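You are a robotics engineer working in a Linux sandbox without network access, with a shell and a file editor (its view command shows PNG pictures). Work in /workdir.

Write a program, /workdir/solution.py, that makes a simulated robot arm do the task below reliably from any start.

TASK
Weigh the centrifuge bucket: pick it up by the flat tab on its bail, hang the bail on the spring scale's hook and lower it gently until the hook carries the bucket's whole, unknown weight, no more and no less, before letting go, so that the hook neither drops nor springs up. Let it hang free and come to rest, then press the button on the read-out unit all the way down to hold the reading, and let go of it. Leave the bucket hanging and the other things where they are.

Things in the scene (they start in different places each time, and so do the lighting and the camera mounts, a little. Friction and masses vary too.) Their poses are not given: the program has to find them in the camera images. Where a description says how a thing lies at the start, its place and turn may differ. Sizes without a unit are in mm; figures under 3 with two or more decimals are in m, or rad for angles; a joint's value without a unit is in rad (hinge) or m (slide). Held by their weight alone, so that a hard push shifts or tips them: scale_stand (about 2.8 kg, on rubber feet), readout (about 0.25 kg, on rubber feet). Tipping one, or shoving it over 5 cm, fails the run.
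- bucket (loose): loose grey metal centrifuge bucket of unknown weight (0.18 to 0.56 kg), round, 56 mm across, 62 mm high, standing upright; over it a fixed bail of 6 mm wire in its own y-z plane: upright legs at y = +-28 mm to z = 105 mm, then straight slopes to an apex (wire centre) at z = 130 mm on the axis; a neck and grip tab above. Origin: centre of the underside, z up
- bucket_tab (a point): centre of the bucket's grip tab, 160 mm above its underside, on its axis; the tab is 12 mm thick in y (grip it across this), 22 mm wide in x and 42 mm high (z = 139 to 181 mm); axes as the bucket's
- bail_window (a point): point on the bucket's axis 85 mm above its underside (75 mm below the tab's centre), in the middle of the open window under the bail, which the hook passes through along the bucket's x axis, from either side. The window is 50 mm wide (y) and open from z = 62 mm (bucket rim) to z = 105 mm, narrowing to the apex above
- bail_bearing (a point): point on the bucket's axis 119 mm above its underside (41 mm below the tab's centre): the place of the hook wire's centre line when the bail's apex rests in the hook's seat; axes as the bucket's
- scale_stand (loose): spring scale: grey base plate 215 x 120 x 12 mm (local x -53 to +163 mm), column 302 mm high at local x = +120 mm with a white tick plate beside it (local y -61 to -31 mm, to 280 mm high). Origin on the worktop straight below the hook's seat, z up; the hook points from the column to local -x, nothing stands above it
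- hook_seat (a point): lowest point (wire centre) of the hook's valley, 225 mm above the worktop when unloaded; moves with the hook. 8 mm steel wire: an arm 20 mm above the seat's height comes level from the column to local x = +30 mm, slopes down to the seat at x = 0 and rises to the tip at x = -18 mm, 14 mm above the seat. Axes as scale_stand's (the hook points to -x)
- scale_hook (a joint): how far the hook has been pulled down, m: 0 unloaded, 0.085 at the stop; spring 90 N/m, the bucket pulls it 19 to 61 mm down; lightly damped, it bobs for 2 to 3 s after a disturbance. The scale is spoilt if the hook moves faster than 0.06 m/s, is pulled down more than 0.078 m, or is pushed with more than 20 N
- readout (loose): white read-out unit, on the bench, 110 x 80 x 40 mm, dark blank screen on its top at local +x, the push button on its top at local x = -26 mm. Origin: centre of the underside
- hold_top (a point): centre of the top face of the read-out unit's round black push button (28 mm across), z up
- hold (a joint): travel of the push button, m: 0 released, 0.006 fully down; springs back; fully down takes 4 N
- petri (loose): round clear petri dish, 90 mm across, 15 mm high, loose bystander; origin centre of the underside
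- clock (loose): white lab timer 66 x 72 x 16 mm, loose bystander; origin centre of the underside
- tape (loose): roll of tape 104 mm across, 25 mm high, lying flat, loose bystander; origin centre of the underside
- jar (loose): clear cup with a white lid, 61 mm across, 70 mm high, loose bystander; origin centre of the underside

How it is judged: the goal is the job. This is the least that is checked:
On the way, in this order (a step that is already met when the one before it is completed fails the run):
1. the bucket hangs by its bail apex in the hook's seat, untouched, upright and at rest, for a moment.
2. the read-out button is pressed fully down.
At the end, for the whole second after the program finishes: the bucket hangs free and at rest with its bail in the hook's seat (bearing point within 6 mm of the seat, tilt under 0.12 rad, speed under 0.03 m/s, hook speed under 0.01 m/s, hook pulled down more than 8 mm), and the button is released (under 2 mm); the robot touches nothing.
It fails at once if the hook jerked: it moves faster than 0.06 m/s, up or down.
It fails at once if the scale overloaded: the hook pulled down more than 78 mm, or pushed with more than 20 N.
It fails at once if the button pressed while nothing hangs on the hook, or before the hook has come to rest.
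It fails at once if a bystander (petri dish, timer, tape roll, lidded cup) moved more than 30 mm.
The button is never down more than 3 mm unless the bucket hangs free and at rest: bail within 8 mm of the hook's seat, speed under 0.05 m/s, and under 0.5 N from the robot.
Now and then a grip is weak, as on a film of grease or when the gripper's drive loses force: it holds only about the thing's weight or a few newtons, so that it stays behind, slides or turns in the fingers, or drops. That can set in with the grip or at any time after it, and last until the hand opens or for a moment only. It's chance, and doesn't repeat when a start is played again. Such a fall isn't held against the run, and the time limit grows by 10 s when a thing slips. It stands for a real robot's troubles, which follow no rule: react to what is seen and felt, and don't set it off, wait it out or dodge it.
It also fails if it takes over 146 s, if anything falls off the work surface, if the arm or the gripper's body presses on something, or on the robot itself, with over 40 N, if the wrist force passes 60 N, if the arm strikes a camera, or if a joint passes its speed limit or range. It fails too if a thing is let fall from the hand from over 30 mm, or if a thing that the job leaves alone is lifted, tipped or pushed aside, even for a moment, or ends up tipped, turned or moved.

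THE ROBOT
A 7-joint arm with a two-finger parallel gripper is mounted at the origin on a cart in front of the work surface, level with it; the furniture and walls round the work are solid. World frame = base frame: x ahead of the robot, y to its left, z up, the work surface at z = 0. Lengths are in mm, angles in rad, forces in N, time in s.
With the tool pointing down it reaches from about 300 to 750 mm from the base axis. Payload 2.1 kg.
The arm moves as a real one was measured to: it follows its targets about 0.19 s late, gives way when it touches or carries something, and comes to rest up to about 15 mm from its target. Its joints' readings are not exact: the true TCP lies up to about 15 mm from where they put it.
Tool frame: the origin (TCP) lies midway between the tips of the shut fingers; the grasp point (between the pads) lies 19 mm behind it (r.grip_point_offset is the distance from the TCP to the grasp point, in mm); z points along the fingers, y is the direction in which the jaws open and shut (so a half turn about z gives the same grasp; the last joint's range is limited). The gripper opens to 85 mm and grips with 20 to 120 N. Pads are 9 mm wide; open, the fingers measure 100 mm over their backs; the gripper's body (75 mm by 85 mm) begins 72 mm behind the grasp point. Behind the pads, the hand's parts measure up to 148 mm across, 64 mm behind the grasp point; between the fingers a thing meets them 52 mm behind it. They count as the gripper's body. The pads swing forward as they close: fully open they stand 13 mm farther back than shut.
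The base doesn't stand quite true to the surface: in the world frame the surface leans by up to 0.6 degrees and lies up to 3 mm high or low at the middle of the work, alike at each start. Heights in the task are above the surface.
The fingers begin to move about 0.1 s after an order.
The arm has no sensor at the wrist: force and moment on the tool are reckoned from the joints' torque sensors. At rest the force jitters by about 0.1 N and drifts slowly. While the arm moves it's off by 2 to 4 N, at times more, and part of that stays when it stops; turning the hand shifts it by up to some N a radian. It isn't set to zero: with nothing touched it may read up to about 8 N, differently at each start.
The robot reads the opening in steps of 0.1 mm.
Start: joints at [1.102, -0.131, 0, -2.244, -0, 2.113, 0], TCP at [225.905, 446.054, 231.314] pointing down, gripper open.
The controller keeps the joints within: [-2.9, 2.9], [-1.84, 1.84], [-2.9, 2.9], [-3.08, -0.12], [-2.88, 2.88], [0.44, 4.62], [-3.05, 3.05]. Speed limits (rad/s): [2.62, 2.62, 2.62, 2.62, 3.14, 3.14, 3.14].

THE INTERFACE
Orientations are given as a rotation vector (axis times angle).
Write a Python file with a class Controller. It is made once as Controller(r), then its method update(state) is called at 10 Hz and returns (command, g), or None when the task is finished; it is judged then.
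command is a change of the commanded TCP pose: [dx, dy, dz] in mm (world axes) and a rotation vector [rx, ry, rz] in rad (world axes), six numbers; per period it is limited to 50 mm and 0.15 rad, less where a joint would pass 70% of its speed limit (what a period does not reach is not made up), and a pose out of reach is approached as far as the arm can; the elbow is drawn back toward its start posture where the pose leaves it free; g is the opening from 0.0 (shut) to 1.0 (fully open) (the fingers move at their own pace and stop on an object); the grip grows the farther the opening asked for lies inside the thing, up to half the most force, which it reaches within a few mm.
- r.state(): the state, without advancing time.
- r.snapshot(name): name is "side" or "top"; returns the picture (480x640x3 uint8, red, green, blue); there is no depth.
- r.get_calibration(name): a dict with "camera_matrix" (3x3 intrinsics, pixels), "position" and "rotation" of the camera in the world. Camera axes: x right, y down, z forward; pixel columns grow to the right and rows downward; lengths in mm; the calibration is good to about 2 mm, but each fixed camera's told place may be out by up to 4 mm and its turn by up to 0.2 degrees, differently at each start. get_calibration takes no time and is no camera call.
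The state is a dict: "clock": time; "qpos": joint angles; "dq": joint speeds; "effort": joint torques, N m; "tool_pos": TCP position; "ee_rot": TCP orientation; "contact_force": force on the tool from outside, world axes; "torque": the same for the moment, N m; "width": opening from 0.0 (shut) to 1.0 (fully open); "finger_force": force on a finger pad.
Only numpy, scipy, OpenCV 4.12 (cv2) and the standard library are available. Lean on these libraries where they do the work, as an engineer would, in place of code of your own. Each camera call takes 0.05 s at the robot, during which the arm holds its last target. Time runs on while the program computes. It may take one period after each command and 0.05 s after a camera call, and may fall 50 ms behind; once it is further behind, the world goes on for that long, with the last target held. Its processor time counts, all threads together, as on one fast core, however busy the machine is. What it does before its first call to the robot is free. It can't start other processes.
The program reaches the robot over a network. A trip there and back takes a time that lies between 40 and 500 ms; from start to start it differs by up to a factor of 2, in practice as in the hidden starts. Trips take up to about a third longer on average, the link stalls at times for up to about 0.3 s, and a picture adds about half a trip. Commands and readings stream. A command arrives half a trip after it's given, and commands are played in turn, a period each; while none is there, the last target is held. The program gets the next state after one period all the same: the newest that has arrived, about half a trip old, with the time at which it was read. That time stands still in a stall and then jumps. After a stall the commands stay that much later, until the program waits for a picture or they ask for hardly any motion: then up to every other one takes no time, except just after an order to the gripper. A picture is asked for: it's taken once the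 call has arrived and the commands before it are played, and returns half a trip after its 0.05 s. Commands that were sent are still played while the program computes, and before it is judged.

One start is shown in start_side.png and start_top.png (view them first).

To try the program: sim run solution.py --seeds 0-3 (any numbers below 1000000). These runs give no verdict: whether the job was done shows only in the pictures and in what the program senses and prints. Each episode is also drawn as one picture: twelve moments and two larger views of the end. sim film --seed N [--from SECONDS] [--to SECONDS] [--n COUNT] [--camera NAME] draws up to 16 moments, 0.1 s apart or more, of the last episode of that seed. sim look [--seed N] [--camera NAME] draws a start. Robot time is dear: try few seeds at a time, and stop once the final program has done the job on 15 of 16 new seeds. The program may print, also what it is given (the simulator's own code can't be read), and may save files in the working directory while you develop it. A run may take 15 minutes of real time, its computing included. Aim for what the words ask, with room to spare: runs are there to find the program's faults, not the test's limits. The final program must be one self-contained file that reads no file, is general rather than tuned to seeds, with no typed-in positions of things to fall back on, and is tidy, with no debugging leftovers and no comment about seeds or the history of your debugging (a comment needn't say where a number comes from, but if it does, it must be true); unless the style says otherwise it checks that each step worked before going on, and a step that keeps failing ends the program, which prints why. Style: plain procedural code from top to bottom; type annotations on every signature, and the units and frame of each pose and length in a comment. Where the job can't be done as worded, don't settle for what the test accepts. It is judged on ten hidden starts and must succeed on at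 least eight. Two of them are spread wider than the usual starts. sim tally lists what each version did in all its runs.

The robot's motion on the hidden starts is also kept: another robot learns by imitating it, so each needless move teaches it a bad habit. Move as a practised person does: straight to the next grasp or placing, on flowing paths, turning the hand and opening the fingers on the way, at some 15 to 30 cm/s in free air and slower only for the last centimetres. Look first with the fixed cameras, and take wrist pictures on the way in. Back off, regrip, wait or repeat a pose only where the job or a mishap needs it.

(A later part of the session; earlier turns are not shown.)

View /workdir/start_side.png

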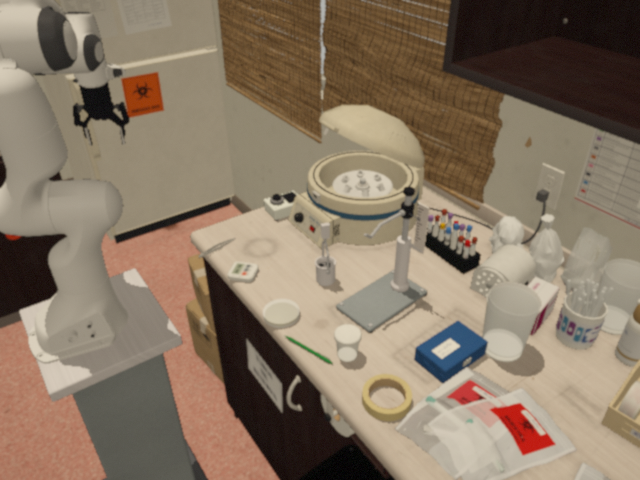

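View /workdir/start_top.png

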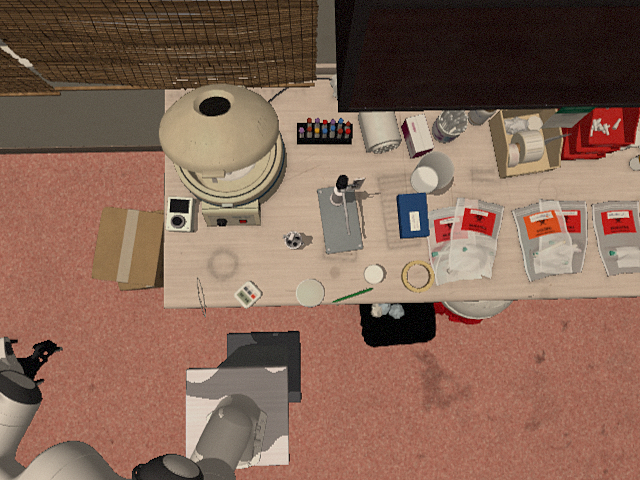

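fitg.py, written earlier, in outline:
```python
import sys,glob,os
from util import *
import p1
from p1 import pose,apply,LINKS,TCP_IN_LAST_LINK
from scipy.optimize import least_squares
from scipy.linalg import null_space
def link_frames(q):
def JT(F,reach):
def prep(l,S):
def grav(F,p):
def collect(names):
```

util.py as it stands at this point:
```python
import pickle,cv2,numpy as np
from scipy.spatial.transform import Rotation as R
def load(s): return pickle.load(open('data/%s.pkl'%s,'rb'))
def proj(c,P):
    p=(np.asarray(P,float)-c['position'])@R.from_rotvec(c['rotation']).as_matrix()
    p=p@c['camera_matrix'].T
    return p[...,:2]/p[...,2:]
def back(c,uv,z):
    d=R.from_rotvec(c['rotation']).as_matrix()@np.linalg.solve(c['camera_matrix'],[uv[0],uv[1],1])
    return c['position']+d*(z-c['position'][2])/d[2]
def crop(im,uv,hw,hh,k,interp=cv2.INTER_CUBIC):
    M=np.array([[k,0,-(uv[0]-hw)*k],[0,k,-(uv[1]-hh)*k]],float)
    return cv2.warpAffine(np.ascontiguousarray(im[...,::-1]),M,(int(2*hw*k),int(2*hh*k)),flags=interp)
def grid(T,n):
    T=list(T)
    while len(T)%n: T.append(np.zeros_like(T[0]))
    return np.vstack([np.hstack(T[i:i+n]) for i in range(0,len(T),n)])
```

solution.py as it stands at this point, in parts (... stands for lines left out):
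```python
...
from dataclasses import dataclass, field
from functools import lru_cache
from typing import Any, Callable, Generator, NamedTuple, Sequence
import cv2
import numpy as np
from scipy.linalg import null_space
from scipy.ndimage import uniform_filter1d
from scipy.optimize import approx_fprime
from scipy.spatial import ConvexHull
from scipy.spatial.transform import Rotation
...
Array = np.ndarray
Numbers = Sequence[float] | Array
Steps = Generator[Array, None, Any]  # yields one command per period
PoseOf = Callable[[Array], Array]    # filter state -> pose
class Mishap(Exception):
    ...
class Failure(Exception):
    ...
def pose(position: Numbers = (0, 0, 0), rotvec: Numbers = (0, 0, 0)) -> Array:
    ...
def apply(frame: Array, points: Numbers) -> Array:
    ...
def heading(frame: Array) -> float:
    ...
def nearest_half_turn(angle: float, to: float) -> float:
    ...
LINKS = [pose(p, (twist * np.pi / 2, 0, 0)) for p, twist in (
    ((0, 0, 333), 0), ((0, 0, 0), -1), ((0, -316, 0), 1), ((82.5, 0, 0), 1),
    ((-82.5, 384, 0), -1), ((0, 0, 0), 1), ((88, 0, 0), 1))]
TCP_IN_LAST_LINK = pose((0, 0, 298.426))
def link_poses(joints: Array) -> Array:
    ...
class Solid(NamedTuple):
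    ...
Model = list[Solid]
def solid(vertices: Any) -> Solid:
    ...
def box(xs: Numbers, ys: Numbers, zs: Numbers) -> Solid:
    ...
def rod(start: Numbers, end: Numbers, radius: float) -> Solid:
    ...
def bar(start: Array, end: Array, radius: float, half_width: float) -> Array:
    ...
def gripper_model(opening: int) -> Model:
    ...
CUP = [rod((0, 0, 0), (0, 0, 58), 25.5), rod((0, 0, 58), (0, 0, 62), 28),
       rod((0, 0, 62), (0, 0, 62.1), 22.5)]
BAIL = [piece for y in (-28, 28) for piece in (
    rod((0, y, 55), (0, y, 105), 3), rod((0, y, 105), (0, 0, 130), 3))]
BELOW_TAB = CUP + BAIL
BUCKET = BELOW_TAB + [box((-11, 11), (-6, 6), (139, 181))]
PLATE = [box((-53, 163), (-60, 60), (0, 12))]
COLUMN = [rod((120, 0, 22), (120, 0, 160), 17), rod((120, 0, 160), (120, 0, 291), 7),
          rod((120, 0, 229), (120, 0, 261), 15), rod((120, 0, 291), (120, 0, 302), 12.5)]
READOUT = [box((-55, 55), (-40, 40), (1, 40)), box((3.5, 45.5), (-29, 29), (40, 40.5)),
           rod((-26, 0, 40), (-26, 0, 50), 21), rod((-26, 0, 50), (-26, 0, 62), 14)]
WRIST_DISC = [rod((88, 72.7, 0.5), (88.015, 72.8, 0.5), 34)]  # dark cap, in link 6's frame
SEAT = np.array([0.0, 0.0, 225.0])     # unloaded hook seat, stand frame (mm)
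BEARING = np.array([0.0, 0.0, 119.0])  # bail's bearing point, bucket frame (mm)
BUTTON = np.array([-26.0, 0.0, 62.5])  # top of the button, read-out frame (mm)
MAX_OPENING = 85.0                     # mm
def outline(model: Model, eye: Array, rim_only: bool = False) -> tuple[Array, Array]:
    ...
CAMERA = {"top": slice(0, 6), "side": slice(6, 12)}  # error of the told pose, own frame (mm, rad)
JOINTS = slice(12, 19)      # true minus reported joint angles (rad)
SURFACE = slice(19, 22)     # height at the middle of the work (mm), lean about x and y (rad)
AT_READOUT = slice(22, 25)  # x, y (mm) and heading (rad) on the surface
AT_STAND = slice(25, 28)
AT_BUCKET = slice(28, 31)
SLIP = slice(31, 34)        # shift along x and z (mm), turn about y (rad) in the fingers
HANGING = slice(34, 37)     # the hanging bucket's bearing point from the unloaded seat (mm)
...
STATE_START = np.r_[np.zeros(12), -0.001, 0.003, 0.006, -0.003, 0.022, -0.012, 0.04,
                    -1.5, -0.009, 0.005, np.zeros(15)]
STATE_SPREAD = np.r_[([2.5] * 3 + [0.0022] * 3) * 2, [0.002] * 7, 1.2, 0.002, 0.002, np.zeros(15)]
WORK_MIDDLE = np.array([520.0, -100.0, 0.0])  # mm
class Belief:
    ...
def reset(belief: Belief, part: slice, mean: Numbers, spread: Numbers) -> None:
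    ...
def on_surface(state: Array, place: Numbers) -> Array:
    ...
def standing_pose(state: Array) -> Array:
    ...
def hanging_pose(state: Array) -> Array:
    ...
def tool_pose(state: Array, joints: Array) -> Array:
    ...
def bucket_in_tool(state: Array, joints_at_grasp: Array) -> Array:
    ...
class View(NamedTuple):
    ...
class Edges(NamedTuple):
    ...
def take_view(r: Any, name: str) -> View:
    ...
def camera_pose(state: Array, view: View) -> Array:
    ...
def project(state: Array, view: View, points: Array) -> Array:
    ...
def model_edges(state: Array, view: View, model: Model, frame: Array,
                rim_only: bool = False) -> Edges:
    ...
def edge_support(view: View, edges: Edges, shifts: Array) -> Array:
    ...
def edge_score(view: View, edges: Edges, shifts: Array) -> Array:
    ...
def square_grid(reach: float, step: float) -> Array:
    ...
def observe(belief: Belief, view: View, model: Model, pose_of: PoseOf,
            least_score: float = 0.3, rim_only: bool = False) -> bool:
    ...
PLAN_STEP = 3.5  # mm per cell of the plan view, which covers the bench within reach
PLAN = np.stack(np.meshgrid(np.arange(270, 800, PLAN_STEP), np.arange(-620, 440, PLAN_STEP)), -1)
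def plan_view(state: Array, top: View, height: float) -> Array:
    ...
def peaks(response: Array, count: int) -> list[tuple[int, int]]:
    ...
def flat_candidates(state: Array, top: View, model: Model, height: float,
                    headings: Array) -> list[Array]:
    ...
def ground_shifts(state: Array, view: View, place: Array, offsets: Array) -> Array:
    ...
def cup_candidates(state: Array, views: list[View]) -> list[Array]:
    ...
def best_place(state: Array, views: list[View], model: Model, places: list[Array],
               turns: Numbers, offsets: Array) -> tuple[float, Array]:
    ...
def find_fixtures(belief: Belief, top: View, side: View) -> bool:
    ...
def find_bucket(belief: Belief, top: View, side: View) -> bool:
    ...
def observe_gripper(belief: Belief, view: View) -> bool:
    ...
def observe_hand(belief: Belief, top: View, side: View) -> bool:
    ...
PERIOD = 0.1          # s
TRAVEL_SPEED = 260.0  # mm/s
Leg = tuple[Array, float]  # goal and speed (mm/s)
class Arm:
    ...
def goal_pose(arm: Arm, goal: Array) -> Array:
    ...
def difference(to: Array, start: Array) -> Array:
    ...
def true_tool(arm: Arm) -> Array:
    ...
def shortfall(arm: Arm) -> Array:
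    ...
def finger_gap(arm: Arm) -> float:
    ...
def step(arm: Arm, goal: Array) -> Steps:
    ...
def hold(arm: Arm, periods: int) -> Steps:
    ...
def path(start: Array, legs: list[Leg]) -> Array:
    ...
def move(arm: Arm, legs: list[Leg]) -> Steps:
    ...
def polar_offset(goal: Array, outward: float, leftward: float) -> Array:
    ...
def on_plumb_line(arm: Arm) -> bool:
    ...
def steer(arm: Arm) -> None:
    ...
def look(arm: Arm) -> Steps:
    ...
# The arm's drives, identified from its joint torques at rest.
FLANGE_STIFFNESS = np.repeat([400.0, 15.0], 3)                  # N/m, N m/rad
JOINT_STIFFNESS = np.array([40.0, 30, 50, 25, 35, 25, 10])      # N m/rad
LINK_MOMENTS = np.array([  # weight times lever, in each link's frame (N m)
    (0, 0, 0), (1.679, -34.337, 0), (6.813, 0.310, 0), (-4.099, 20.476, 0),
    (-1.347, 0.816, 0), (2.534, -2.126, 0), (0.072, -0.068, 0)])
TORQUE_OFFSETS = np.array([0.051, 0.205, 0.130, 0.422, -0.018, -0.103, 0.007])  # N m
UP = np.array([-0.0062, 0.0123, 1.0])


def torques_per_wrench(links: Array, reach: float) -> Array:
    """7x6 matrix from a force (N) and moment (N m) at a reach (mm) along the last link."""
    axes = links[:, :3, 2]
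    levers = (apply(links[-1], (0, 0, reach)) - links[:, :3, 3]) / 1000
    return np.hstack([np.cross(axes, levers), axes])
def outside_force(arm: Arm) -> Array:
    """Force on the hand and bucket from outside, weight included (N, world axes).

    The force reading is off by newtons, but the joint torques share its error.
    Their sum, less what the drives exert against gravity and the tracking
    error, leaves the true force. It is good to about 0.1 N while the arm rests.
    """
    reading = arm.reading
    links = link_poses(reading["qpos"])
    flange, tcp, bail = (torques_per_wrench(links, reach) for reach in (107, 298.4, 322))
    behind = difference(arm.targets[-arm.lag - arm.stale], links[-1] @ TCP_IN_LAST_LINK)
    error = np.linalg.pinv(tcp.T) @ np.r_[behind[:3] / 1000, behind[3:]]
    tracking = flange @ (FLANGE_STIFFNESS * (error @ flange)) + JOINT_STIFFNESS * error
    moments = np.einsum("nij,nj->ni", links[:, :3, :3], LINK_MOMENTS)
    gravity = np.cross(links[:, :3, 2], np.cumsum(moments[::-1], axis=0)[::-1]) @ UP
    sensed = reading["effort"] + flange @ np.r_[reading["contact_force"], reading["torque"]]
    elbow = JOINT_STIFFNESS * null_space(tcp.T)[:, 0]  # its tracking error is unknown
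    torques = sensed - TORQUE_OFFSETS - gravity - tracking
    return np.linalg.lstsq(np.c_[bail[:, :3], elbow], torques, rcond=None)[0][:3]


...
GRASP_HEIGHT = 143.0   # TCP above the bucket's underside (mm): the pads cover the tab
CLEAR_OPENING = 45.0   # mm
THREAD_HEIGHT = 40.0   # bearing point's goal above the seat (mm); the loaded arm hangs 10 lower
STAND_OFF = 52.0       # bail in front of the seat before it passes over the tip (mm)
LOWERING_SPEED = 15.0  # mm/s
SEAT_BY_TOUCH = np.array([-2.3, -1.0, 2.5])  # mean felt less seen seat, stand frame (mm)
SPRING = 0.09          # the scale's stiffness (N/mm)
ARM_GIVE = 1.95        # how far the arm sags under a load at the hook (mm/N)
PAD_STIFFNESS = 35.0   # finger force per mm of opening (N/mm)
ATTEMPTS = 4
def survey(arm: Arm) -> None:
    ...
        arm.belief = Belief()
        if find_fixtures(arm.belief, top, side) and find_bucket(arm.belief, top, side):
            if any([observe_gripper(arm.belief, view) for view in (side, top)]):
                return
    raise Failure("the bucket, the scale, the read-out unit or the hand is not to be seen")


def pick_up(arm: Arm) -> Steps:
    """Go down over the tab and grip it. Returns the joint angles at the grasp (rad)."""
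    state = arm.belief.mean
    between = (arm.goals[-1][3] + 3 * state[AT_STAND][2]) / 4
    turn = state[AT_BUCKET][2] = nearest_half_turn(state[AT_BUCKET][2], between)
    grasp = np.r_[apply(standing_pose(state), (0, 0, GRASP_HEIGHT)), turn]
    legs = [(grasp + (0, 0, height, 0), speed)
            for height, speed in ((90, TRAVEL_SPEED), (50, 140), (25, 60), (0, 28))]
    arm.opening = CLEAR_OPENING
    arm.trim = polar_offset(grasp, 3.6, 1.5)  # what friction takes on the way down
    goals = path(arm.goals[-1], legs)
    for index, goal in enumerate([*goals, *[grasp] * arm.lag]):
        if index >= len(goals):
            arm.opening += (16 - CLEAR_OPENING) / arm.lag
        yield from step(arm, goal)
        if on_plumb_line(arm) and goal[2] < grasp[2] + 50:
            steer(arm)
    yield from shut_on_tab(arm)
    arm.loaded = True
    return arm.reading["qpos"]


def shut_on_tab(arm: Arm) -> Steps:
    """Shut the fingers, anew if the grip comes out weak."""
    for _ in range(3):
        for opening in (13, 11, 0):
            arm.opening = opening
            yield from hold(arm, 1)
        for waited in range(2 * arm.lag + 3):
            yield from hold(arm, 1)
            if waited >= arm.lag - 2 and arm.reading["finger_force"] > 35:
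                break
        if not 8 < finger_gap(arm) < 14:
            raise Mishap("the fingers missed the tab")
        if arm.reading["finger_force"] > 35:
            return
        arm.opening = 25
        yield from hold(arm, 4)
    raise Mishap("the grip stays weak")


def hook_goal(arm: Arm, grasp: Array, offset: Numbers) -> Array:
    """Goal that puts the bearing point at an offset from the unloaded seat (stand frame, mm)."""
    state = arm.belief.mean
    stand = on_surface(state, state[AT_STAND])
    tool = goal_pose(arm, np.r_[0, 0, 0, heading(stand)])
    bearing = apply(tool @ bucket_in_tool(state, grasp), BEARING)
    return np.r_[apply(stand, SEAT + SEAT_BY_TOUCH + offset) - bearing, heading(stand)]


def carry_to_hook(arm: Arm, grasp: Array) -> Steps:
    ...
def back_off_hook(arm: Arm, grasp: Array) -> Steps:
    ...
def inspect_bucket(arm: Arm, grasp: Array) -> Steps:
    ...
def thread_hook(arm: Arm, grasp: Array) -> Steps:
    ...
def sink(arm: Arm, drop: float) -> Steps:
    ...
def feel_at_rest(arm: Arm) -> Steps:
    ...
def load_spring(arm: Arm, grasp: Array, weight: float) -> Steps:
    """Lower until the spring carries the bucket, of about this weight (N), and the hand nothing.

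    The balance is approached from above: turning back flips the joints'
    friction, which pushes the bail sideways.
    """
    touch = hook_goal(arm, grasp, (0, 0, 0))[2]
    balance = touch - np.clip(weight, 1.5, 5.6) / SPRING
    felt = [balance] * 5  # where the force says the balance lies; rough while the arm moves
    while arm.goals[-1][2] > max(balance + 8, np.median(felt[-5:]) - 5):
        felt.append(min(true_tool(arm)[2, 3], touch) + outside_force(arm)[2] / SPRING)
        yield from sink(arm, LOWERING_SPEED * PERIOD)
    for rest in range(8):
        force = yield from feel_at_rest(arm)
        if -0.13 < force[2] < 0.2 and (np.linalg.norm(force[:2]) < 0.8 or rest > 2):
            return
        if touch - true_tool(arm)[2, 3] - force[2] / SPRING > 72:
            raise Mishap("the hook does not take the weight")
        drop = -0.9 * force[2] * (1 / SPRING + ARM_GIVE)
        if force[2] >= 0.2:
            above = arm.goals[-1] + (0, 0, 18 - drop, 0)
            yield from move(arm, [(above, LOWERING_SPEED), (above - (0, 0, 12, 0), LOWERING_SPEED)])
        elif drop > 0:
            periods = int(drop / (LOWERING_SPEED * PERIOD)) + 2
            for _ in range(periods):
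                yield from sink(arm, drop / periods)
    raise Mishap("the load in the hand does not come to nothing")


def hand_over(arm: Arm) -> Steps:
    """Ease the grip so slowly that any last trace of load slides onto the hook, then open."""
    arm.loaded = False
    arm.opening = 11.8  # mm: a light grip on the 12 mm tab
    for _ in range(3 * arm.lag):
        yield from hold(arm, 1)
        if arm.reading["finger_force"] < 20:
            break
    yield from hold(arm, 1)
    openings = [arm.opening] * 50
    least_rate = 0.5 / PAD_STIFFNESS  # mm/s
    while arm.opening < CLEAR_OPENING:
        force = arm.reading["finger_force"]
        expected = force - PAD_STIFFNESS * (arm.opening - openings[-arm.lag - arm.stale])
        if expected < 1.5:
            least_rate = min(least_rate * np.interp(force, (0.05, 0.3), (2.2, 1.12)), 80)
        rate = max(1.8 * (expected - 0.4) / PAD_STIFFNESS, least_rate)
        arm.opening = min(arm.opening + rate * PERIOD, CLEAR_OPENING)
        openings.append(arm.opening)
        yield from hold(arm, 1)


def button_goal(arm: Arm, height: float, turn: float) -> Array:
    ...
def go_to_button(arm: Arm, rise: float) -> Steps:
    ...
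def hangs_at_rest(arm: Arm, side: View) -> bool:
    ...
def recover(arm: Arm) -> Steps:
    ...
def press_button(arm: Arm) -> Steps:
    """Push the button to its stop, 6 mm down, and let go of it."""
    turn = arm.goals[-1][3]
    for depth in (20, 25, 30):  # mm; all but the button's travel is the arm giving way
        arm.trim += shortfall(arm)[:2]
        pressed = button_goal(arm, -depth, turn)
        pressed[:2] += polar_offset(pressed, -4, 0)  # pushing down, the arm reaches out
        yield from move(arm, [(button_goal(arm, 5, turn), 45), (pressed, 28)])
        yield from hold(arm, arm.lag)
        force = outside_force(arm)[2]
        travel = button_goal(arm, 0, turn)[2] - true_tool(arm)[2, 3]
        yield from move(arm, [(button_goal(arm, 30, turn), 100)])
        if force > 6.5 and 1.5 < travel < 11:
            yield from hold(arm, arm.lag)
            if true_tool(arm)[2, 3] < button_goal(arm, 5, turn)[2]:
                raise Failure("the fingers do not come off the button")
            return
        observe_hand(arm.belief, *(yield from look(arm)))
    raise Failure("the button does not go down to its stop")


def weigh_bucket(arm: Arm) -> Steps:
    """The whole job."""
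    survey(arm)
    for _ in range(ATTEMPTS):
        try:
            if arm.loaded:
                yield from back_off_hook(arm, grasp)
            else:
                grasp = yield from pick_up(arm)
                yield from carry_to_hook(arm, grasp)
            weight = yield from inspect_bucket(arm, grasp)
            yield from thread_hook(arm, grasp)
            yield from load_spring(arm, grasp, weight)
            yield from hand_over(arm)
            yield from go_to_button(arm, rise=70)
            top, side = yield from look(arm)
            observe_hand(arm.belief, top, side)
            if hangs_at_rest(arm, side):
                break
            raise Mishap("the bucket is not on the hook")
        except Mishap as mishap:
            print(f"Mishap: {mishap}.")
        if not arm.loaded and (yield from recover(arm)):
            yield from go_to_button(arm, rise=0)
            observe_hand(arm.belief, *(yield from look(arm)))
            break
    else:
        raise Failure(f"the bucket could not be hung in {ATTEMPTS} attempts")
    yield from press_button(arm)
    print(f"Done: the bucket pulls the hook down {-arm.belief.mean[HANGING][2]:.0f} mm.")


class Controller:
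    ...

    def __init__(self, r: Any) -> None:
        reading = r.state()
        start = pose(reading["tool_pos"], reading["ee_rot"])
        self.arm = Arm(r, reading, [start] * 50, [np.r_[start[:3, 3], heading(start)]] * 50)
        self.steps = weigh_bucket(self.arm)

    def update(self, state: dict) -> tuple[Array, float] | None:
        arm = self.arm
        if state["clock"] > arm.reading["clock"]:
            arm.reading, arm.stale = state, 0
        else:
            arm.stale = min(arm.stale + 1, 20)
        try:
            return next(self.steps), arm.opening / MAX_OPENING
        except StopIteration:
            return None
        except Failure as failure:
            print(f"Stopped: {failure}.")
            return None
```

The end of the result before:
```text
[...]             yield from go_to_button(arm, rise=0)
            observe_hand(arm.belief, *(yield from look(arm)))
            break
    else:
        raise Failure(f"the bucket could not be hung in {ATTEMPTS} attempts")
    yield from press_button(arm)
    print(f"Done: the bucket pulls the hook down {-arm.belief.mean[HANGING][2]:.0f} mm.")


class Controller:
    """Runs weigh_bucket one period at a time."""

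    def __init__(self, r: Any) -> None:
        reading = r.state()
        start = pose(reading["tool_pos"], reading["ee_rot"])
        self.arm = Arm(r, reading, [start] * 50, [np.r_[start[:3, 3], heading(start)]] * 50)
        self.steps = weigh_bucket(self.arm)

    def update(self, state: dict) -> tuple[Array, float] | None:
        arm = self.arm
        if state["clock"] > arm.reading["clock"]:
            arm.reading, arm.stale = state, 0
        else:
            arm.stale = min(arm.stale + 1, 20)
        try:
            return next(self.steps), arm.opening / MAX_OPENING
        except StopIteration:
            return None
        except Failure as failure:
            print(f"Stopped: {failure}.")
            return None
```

```bash
cd /workdir; cat > chk.py <<'E'
from fitg import *
p=pickle.load(open('grav.pkl','rb'))
for f in sorted(glob.glob('data/[def]_*.pkl')):
    d=pickle.load(open(f,'rb')); T={n:k for k,n in d['tags']}; L=d['log']
    dq=np.array([l['dq'] for l in L])/[2.62,2.62,2.62,2.62,3.14,3.14,3.14]; k,j=np.unravel_index(abs(dq).argmax(),dq.shape)
    if 'open' in T: print(f,'before',np.mean([l['fb'] for l in L[T['ease']+3:T['ease']+15]],0),'after',np.mean([l['fb'] for l in L[T['open']-2:T['open']+4]],0),'r %.0f'%np.hypot(*L[T['open']]['tool_pos'][:2]),'max dq %.2f j%d'%(abs(dq).max(),j+1),[n for i,n in d['tags'] if i<=k-6][-1])
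E
OMP_NUM_THREADS=1 python3 chk.py
```

```text
data/d_20.pkl before [ 0.64 -0.42 -0.08] after [-0.13  0.06  0.1 ] r 682 max dq 0.28 j4 to button
data/d_21.pkl before [-0.22 -0.03 -0.13] after [-0.07 -0.02 -0.07] r 666 max dq 0.20 j4 to button
data/d_7.pkl before [-0.21 -0.05  0.01] after [-0.07 -0.04  0.  ] r 715 max dq 0.37 j4 to button
data/e_20.pkl before [-0.32  0.24 -0.01] after [-0.07  0.01  0.02] r 684 max dq 0.28 j4 to button
data/e_22.pkl before [-0.12 -0.16 -0.02] after [-0.09  0.11  0.08] r 657 max dq 0.27 j4 to button
data/e_23.pkl before [-0.03  0.03 -0.1 ] after [-0.1   0.16 -0.  ] r 679 max dq 0.25 j4 to button
data/e_24.pkl before [-0.13  0.03 -0.06] after [-0.14  0.09 -0.03] r 716 max dq 0.37 j4 to button
data/f_25.pkl before [-0.14 -0.05 -0.1 ] after [-0.02  0.1   0.  ] r 599 max dq 0.29 j2 recover
```

```bash
cd /workdir; python3 - <<'E'
s=open('p2.py').read()
a=s.index('def pick_up'); b=s.index('def shut_on_tab'); blk=s[a:b]
import re
head,rest=blk.split('"""\n',1)
s=s[:a]+head+'"""\n'+re.sub(r'\bgrasp\b','at_tab',rest)+s[b:]
s=s.replace('''    """Goal that puts the bearing point at an offset from the unloaded seat (stand frame, mm)."""
''','''    """Goal that puts the bearing point at an offset from the unloaded seat (stand frame, mm).

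    Here and below, grasp is the reported joint angles (rad) at which the tab was gripped.
    """
''')
s=s.replace('''    for goal in path(arm.goals[-1], [(over_seat, 100), (seated - (0, 0, 25, 0), LOWERING_SPEED)]):
''','''    speed = np.interp(np.linalg.norm(seated[:2]), (710, 750), (100, 40))  # slower at full stretch
    for goal in path(arm.goals[-1], [(over_seat, speed), (seated - (0, 0, 25, 0), LOWERING_SPEED)]):
''')
s=s.replace('''        if -0.13 < force[2] < 0.2 and (np.linalg.norm(force[:2]) < 0.8 or rest > 2):
            return
''','''        sideways = np.linalg.norm(force[:2])
        if -0.12 < force[2] < 0.2 and (sideways < 0.8 or rest > 2):
            print(f"Balanced: {force[2]:+.2f} N up and {sideways:.1f} N sideways left on the hand.")
            return
''').replace('drop = -0.9 *','drop = -0.95 *')
s=s.replace('''        if force[2] >= 0.2:
''','''        if force[2] >= 0.2:  # too low: come down anew
''')
s=s.replace('''                raise Failure("the fingers do not come off the button")
''','''                raise Failure("the fingers do not come off the button")
            print(f"Pressed the button with {force:.0f} N.")
''')
s=s.replace('''            if arm.loaded:
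                yield from back_off_hook(arm, grasp)
            else:
                grasp = yield from pick_up(arm)
                yield from carry_to_hook(arm, grasp)
''','''            if not arm.loaded:
                grasp = yield from pick_up(arm)
                yield from carry_to_hook(arm, grasp)
            else:
                yield from back_off_hook(arm, grasp)
''')
s=s.replace('''UP = np.array([-0.0062, 0.0123, 1.0])
''','''UP = np.array([-0.0062, 0.0123, 1.0])                           # world axes
''')
s=s.replace('''    flange, tcp, bail = (torques_per_wrench(links, reach) for reach in (107, 298.4, 322))
''','''    flange, tcp, bail = (torques_per_wrench(links, reach) for reach in (107, 298.4, 322))  # mm
''')
s=s.replace('''    touch = hook_goal(arm, grasp, (0, 0, 0))[2]
''','''    touch = hook_goal(arm, grasp, (0, 0, 0))[2]  # this and the balance are TCP heights (mm)
''')
s=s.replace('''    def update(self, state: dict) -> tuple[Array, float] | None:
''','''    def update(self, state: dict) -> tuple[Array, float] | None:
        """Next change of the TCP pose (mm, rad; world axes) and opening (0 to 1), or None."""
''')
s=s.replace('''    openings = [arm.opening] * 50
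''','''    openings = [arm.opening] * 50  # the force that is read belongs to an earlier opening
''')
open('p2.py','w').write(s)
E
cat p1.py p2.py | grep -v '#DBG' > solution.py; awk 'length>100{print FILENAME": "FNR}' solution.py; python3 -m pyflakes solution.py; grep -n -B3 -A3 -e '- motion' solution.py; sim run solution.py --seeds 100-103
```

```text
494-    return gripper_seen or disc_seen
495-
496-
497:# ---------------------------------------------------------------- motion
498-
499-PERIOD = 0.1          # s
500-TRAVEL_SPEED = 260.0  # mm/s
seed 100: ran (36.73 s, 1.07 s of it while the program computed)
  peaks (forces smoothed over 0.04 s; joint_speed as a share of its limit): {'wrist_N': 14.38, 'joint_speed': 0.32}
  printed:
    Balanced: +0.08 N up and 0.1 N sideways left on the hand.
    Pressed the button with 12 N.
    Done: the bucket pulls the hook down 49 mm.
seed 101: ran (36.21 s, 1.03 s of it while the program computed)
  peaks (forces smoothed over 0.04 s; joint_speed as a share of its limit): {'wrist_N': 11.99, 'joint_speed': 0.3}
  printed:
    Balanced: +0.12 N up and 0.2 N sideways left on the hand.
    Pressed the button with 10 N.
    Done: the bucket pulls the hook down 50 mm.
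seed 102: ran (34.13 s, 0.97 s of it while the program computed)
  peaks (forces smoothed over 0.04 s; joint_speed as a share of its limit): {'wrist_N': 13.7, 'joint_speed': 0.5}
  printed:
    Balanced: -0.05 N up and 0.3 N sideways left on the hand.
    Pressed the button with 12 N.
    Done: the bucket pulls the hook down 23 mm.
seed 103: ran (35.2 s, 1.08 s of it while the program computed)
  peaks (forces smoothed over 0.04 s; joint_speed as a share of its limit): {'wrist_N': 16.52, 'joint_speed': 0.33}
  printed:
    Balanced: -0.06 N up and 0.1 N sideways left on the hand.
    Pressed the button with 14 N.
    Done: the bucket pulls the hook down 26 mm.
seed 100 drawn, picture: /workdir/pics/film_52_100.png
seed 101 drawn, picture: /workdir/pics/film_52_101.png
seed 102 drawn, picture: /workdir/pics/film_52_102.png
seed 103 drawn, picture: /workdir/pics/film_52_103.png
4 run
```

```bash
cd /workdir; sim run solution.py --seeds 104-107; python3 - <<'E'
import cv2,numpy as np
cv2.imwrite('z.png',np.vstack([cv2.imread('pics/film_52_%d.png'%s)[675:] for s in range(100,104)]))
E
```

View /workdir/z.png

```text
seed 104: ran (34.22 s, 1.04 s of it while the program computed)
  peaks (forces smoothed over 0.04 s; joint_speed as a share of its limit): {'wrist_N': 15.0, 'joint_speed': 0.17}
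  printed:
    Balanced: -0.02 N up and 0.2 N sideways left on the hand.
    Pressed the button with 14 N.
    Done: the bucket pulls the hook down 27 mm.
seed 105: ran (38.67 s, 1.07 s of it while the program computed)
  peaks (forces smoothed over 0.04 s; joint_speed as a share of its limit): {'wrist_N': 13.13, 'joint_speed': 0.16}
  printed:
    Balanced: -0.05 N up and 0.1 N sideways left on the hand.
    Pressed the button with 11 N.
    Done: the bucket pulls the hook down 48 mm.
seed 106: ran (40.45 s, 1.02 s of it while the program computed)
  peaks (forces smoothed over 0.04 s; joint_speed as a share of its limit): {'wrist_N': 13.49, 'joint_speed': 0.19}
  printed:
    Balanced: -0.05 N up and 0.1 N sideways left on the hand.
    Pressed the button with 12 N.
    Done: the bucket pulls the hook down 47 mm.
seed 107: ran (40.55 s, 1.01 s of it while the program computed)
  peaks (forces smoothed over 0.04 s; joint_speed as a share of its limit): {'wrist_N': 12.44, 'joint_speed': 0.22}
  printed:
    Balanced: -0.01 N up and 0.0 N sideways left on the hand.
    Pressed the button with 10 N.
    Done: the bucket pulls the hook down 58 mm.
seed 104 drawn, picture: /workdir/pics/film_56_104.png
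seed 105 drawn, picture: /workdir/pics/film_56_105.png
seed 106 drawn, picture: /workdir/pics/film_56_106.png
seed 107 drawn, picture: /workdir/pics/film_56_107.png
4 run
```

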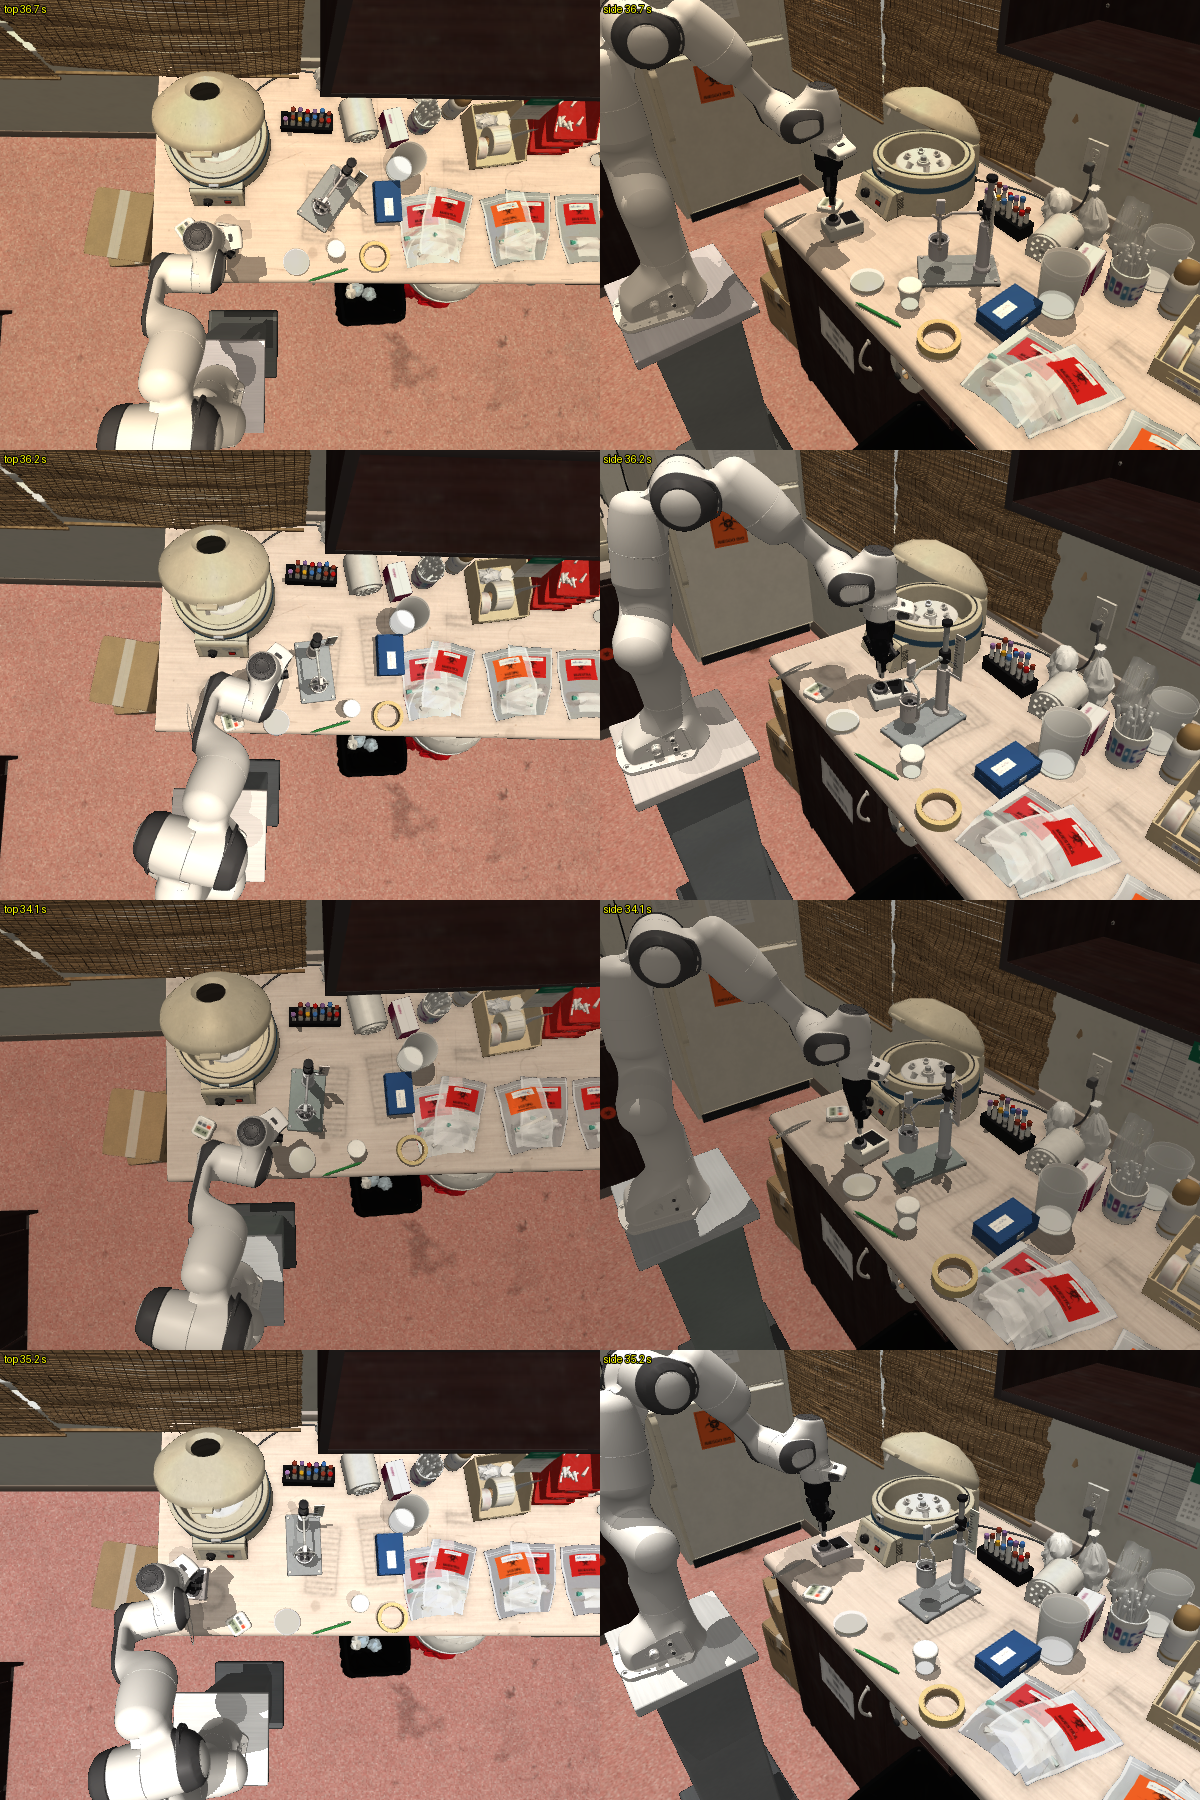

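```bash
cd /workdir; sim run solution.py --seeds 108-111
```

```text
seed 108: ran (34.16 s, 1.07 s of it while the program computed)
  peaks (forces smoothed over 0.04 s; joint_speed as a share of its limit): {'wrist_N': 10.48, 'joint_speed': 0.26}
  printed:
    Balanced: -0.09 N up and 0.1 N sideways left on the hand.
    Pressed the button with 9 N.
    Done: the bucket pulls the hook down 48 mm.
seed 109: ran (36.27 s, 1.06 s of it while the program computed)
  peaks (forces smoothed over 0.04 s; joint_speed as a share of its limit): {'wrist_N': 14.82, 'joint_speed': 0.23}
  printed:
    Balanced: -0.05 N up and 0.1 N sideways left on the hand.
    Pressed the button with 13 N.
    Done: the bucket pulls the hook down 33 mm.
seed 110: ran (37.45 s, 1.04 s of it while the program computed)
  peaks (forces smoothed over 0.04 s; joint_speed as a share of its limit): {'wrist_N': 12.18, 'joint_speed': 0.26}
  printed:
    Balanced: -0.08 N up and 0.1 N sideways left on the hand.
    Pressed the button with 10 N.
    Done: the bucket pulls the hook down 54 mm.
seed 111: ran (56.22 s, 1.07 s of it while the program computed)
  peaks (forces smoothed over 0.04 s; joint_speed as a share of its limit): {'wrist_N': 14.92, 'joint_speed': 0.31}
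  printed:
    Mishap: the tab slid out of the fingers.
    Mishap: the tab slid out of the fingers.
    Balanced: +0.11 N up and 0.4 N sideways left on the hand.
    Pressed the button with 14 N.
    Done: the bucket pulls the hook down 31 mm.
seed 108 drawn, picture: /workdir/pics/film_60_108.png
seed 109 drawn, picture: /workdir/pics/film_60_109.png
seed 110 drawn, picture: /workdir/pics/film_60_110.png
seed 111 drawn, picture: /workdir/pics/film_60_111.png
4 run
```

```bash
cd /workdir; sim film --seed 111 --from 6 --to 28 --n 16 --camera side; cp $(ls -t pics/part_*_111.png | head -1) z2.png
```

View /workdir/z2.png

```text
picture: /workdir/pics/part_2_111.png
```

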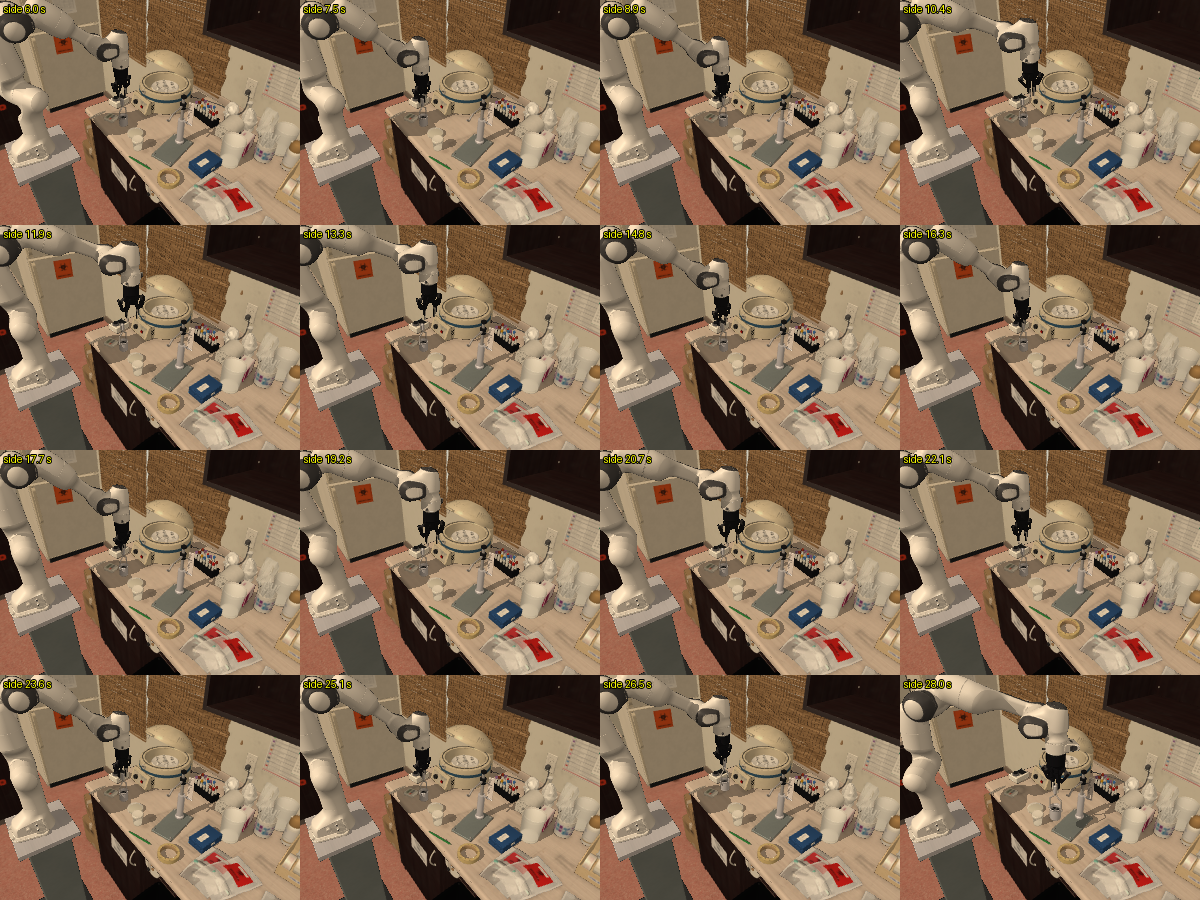

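```bash
cd /workdir; sim run solution.py --seeds 112-115; sim run solution.py --seeds 111,10
```

```text
seed 112: ran (34.11 s, 1.02 s of it while the program computed)
  peaks (forces smoothed over 0.04 s; joint_speed as a share of its limit): {'wrist_N': 16.35, 'joint_speed': 0.39}
  printed:
    Balanced: -0.03 N up and 0.0 N sideways left on the hand.
    Pressed the button with 15 N.
    Done: the bucket pulls the hook down 41 mm.
seed 113: ran (37.83 s, 1.02 s of it while the program computed)
  peaks (forces smoothed over 0.04 s; joint_speed as a share of its limit): {'wrist_N': 16.3, 'joint_speed': 0.23}
  printed:
    Balanced: +0.02 N up and 0.1 N sideways left on the hand.
    Pressed the button with 13 N.
    Done: the bucket pulls the hook down 42 mm.
seed 114: ran (34.42 s, 1.02 s of it while the program computed)
  peaks (forces smoothed over 0.04 s; joint_speed as a share of its limit): {'wrist_N': 10.11, 'joint_speed': 0.39}
  printed:
    Balanced: -0.06 N up and 0.1 N sideways left on the hand.
    Pressed the button with 9 N.
    Done: the bucket pulls the hook down 32 mm.
seed 115: ran (37.02 s, 0.99 s of it while the program computed)
  peaks (forces smoothed over 0.04 s; joint_speed as a share of its limit): {'wrist_N': 12.45, 'joint_speed': 0.27}
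  printed:
    Balanced: +0.03 N up and 0.3 N sideways left on the hand.
    Pressed the button with 10 N.
    Done: the bucket pulls the hook down 23 mm.
seed 112 drawn, picture: /workdir/pics/film_64_112.png
seed 113 drawn, picture: /workdir/pics/film_64_113.png
seed 114 drawn, picture: /workdir/pics/film_64_114.png
seed 115 drawn, picture: /workdir/pics/film_64_115.png
4 run
seed 111: ran (39.41 s, 1.06 s of it while the program computed)
  peaks (forces smoothed over 0.04 s; joint_speed as a share of its limit): {'wrist_N': 15.18, 'joint_speed': 0.31}
  printed:
    Balanced: +0.05 N up and 0.5 N sideways left on the hand.
    Pressed the button with 14 N.
    Done: the bucket pulls the hook down 30 mm.
seed 10: ran (37.23 s, 1.06 s of it while the program computed)
  peaks (forces smoothed over 0.04 s; joint_speed as a share of its limit): {'wrist_N': 12.15, 'joint_speed': 0.31}
  printed:
    Balanced: -0.11 N up and 0.3 N sideways left on the hand.
    Pressed the button with 11 N.
    Done: the bucket pulls the hook down 35 mm.
seed 10 drawn, picture: /workdir/pics/film_66_10.png
seed 111 drawn, picture: /workdir/pics/film_66_111.png
2 run
```

```bash
cd /workdir; python3 - <<'E'
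import cv2,numpy as np,glob
from util import grid
T=[]
for s in list(range(104,116)):
    f=sorted(glob.glob('pics/film_*_%d.png'%s))[0]; im=cv2.imread(f); a=cv2.resize(im[:225,:300],(600,450))[90:400,140:480]; b=im[675:,600:][90:400,140:480]
    t=np.hstack([a,b]).copy(); cv2.putText(t,str(s),(4,20),0,.7,(0,255,255),2); T.append(t)
cv2.imwrite('z.png',grid(T,3))
E
sim tally | tail -30; grep -n -i -e seed -e dbg -e 'open(' solution.py; wc -l solution.py
```

View /workdir/z.png

```text
versions 1-2: 21 runs
version 3, exp1.py: 1 runs, on seeds 0; peak wrist force 1 N, highest fall 0 mm, largest shift of a thing to be left alone 0 mm
version 4, dev.py: 1 runs, on seeds 1; peak wrist force 6 N, highest fall 2 mm, largest shift of a thing to be left alone 0 mm
version 5, dev.py: 4 runs, on seeds 0-3; peak wrist force 14 N, highest fall 0 mm, largest shift of a thing to be left alone 0 mm
version 6, exp3.py: 2 runs, on seeds 4-5; peak wrist force 1 N, highest fall 0 mm, largest shift of a thing to be left alone 0 mm
version 7, dev.py: 4 runs, on seeds 6-9; peak wrist force 15 N, highest fall 0 mm, largest shift of a thing to be left alone 0 mm
version 8, dev.py: 4 runs, on seeds 6-9; peak wrist force 16 N, highest fall 2 mm, largest shift of a thing to be left alone 0 mm
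version 9, dev.py: 4 runs, on seeds 7,20-22; peak wrist force 16 N, highest fall 0 mm, largest shift of a thing to be left alone 0 mm
version 10, dev.py: 4 runs, on seeds 20,22-24; peak wrist force 17 N, highest fall 0 mm, largest shift of a thing to be left alone 0 mm
version 11, dev.py: 1 runs, on seeds 25; peak wrist force 14 N, highest fall 79 mm, largest shift of a thing to be left alone 0 mm
version 12, dev.py: 1 runs, on seeds 26; peak wrist force 15 N, highest fall 9 mm, largest shift of a thing to be left alone 0 mm
version 13, dev.py: 1 runs, on seeds 27; peak wrist force 6 N, highest fall 83 mm, largest shift of a thing to be left alone 18 mm
version 14, solution.py as it stands: 18 runs, on seeds 10,100-115; peak wrist force 16 N, highest fall 0 mm, largest shift of a thing to be left alone 0 mm
1016 solution.py
```

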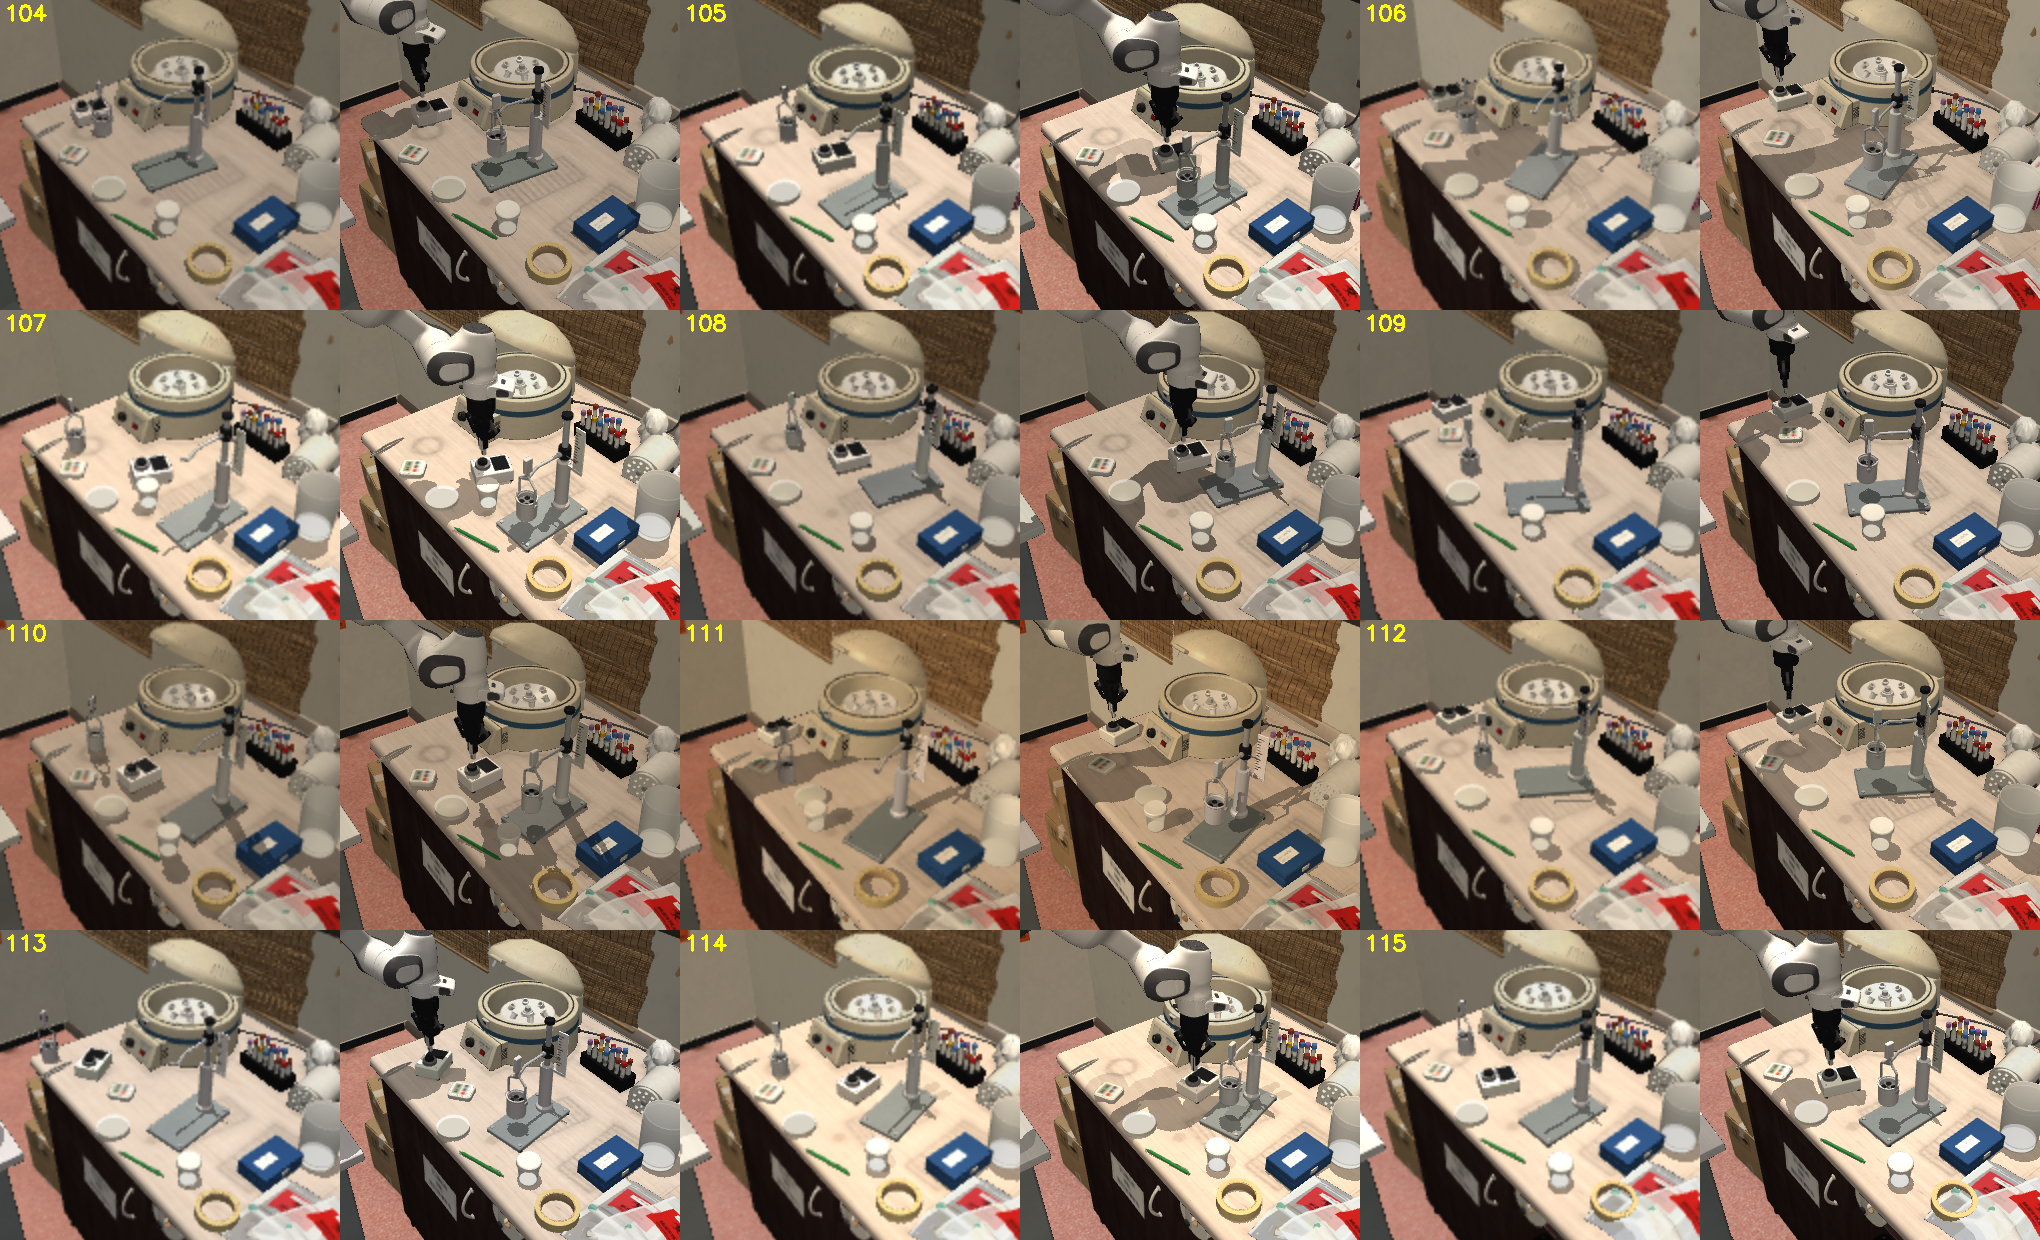

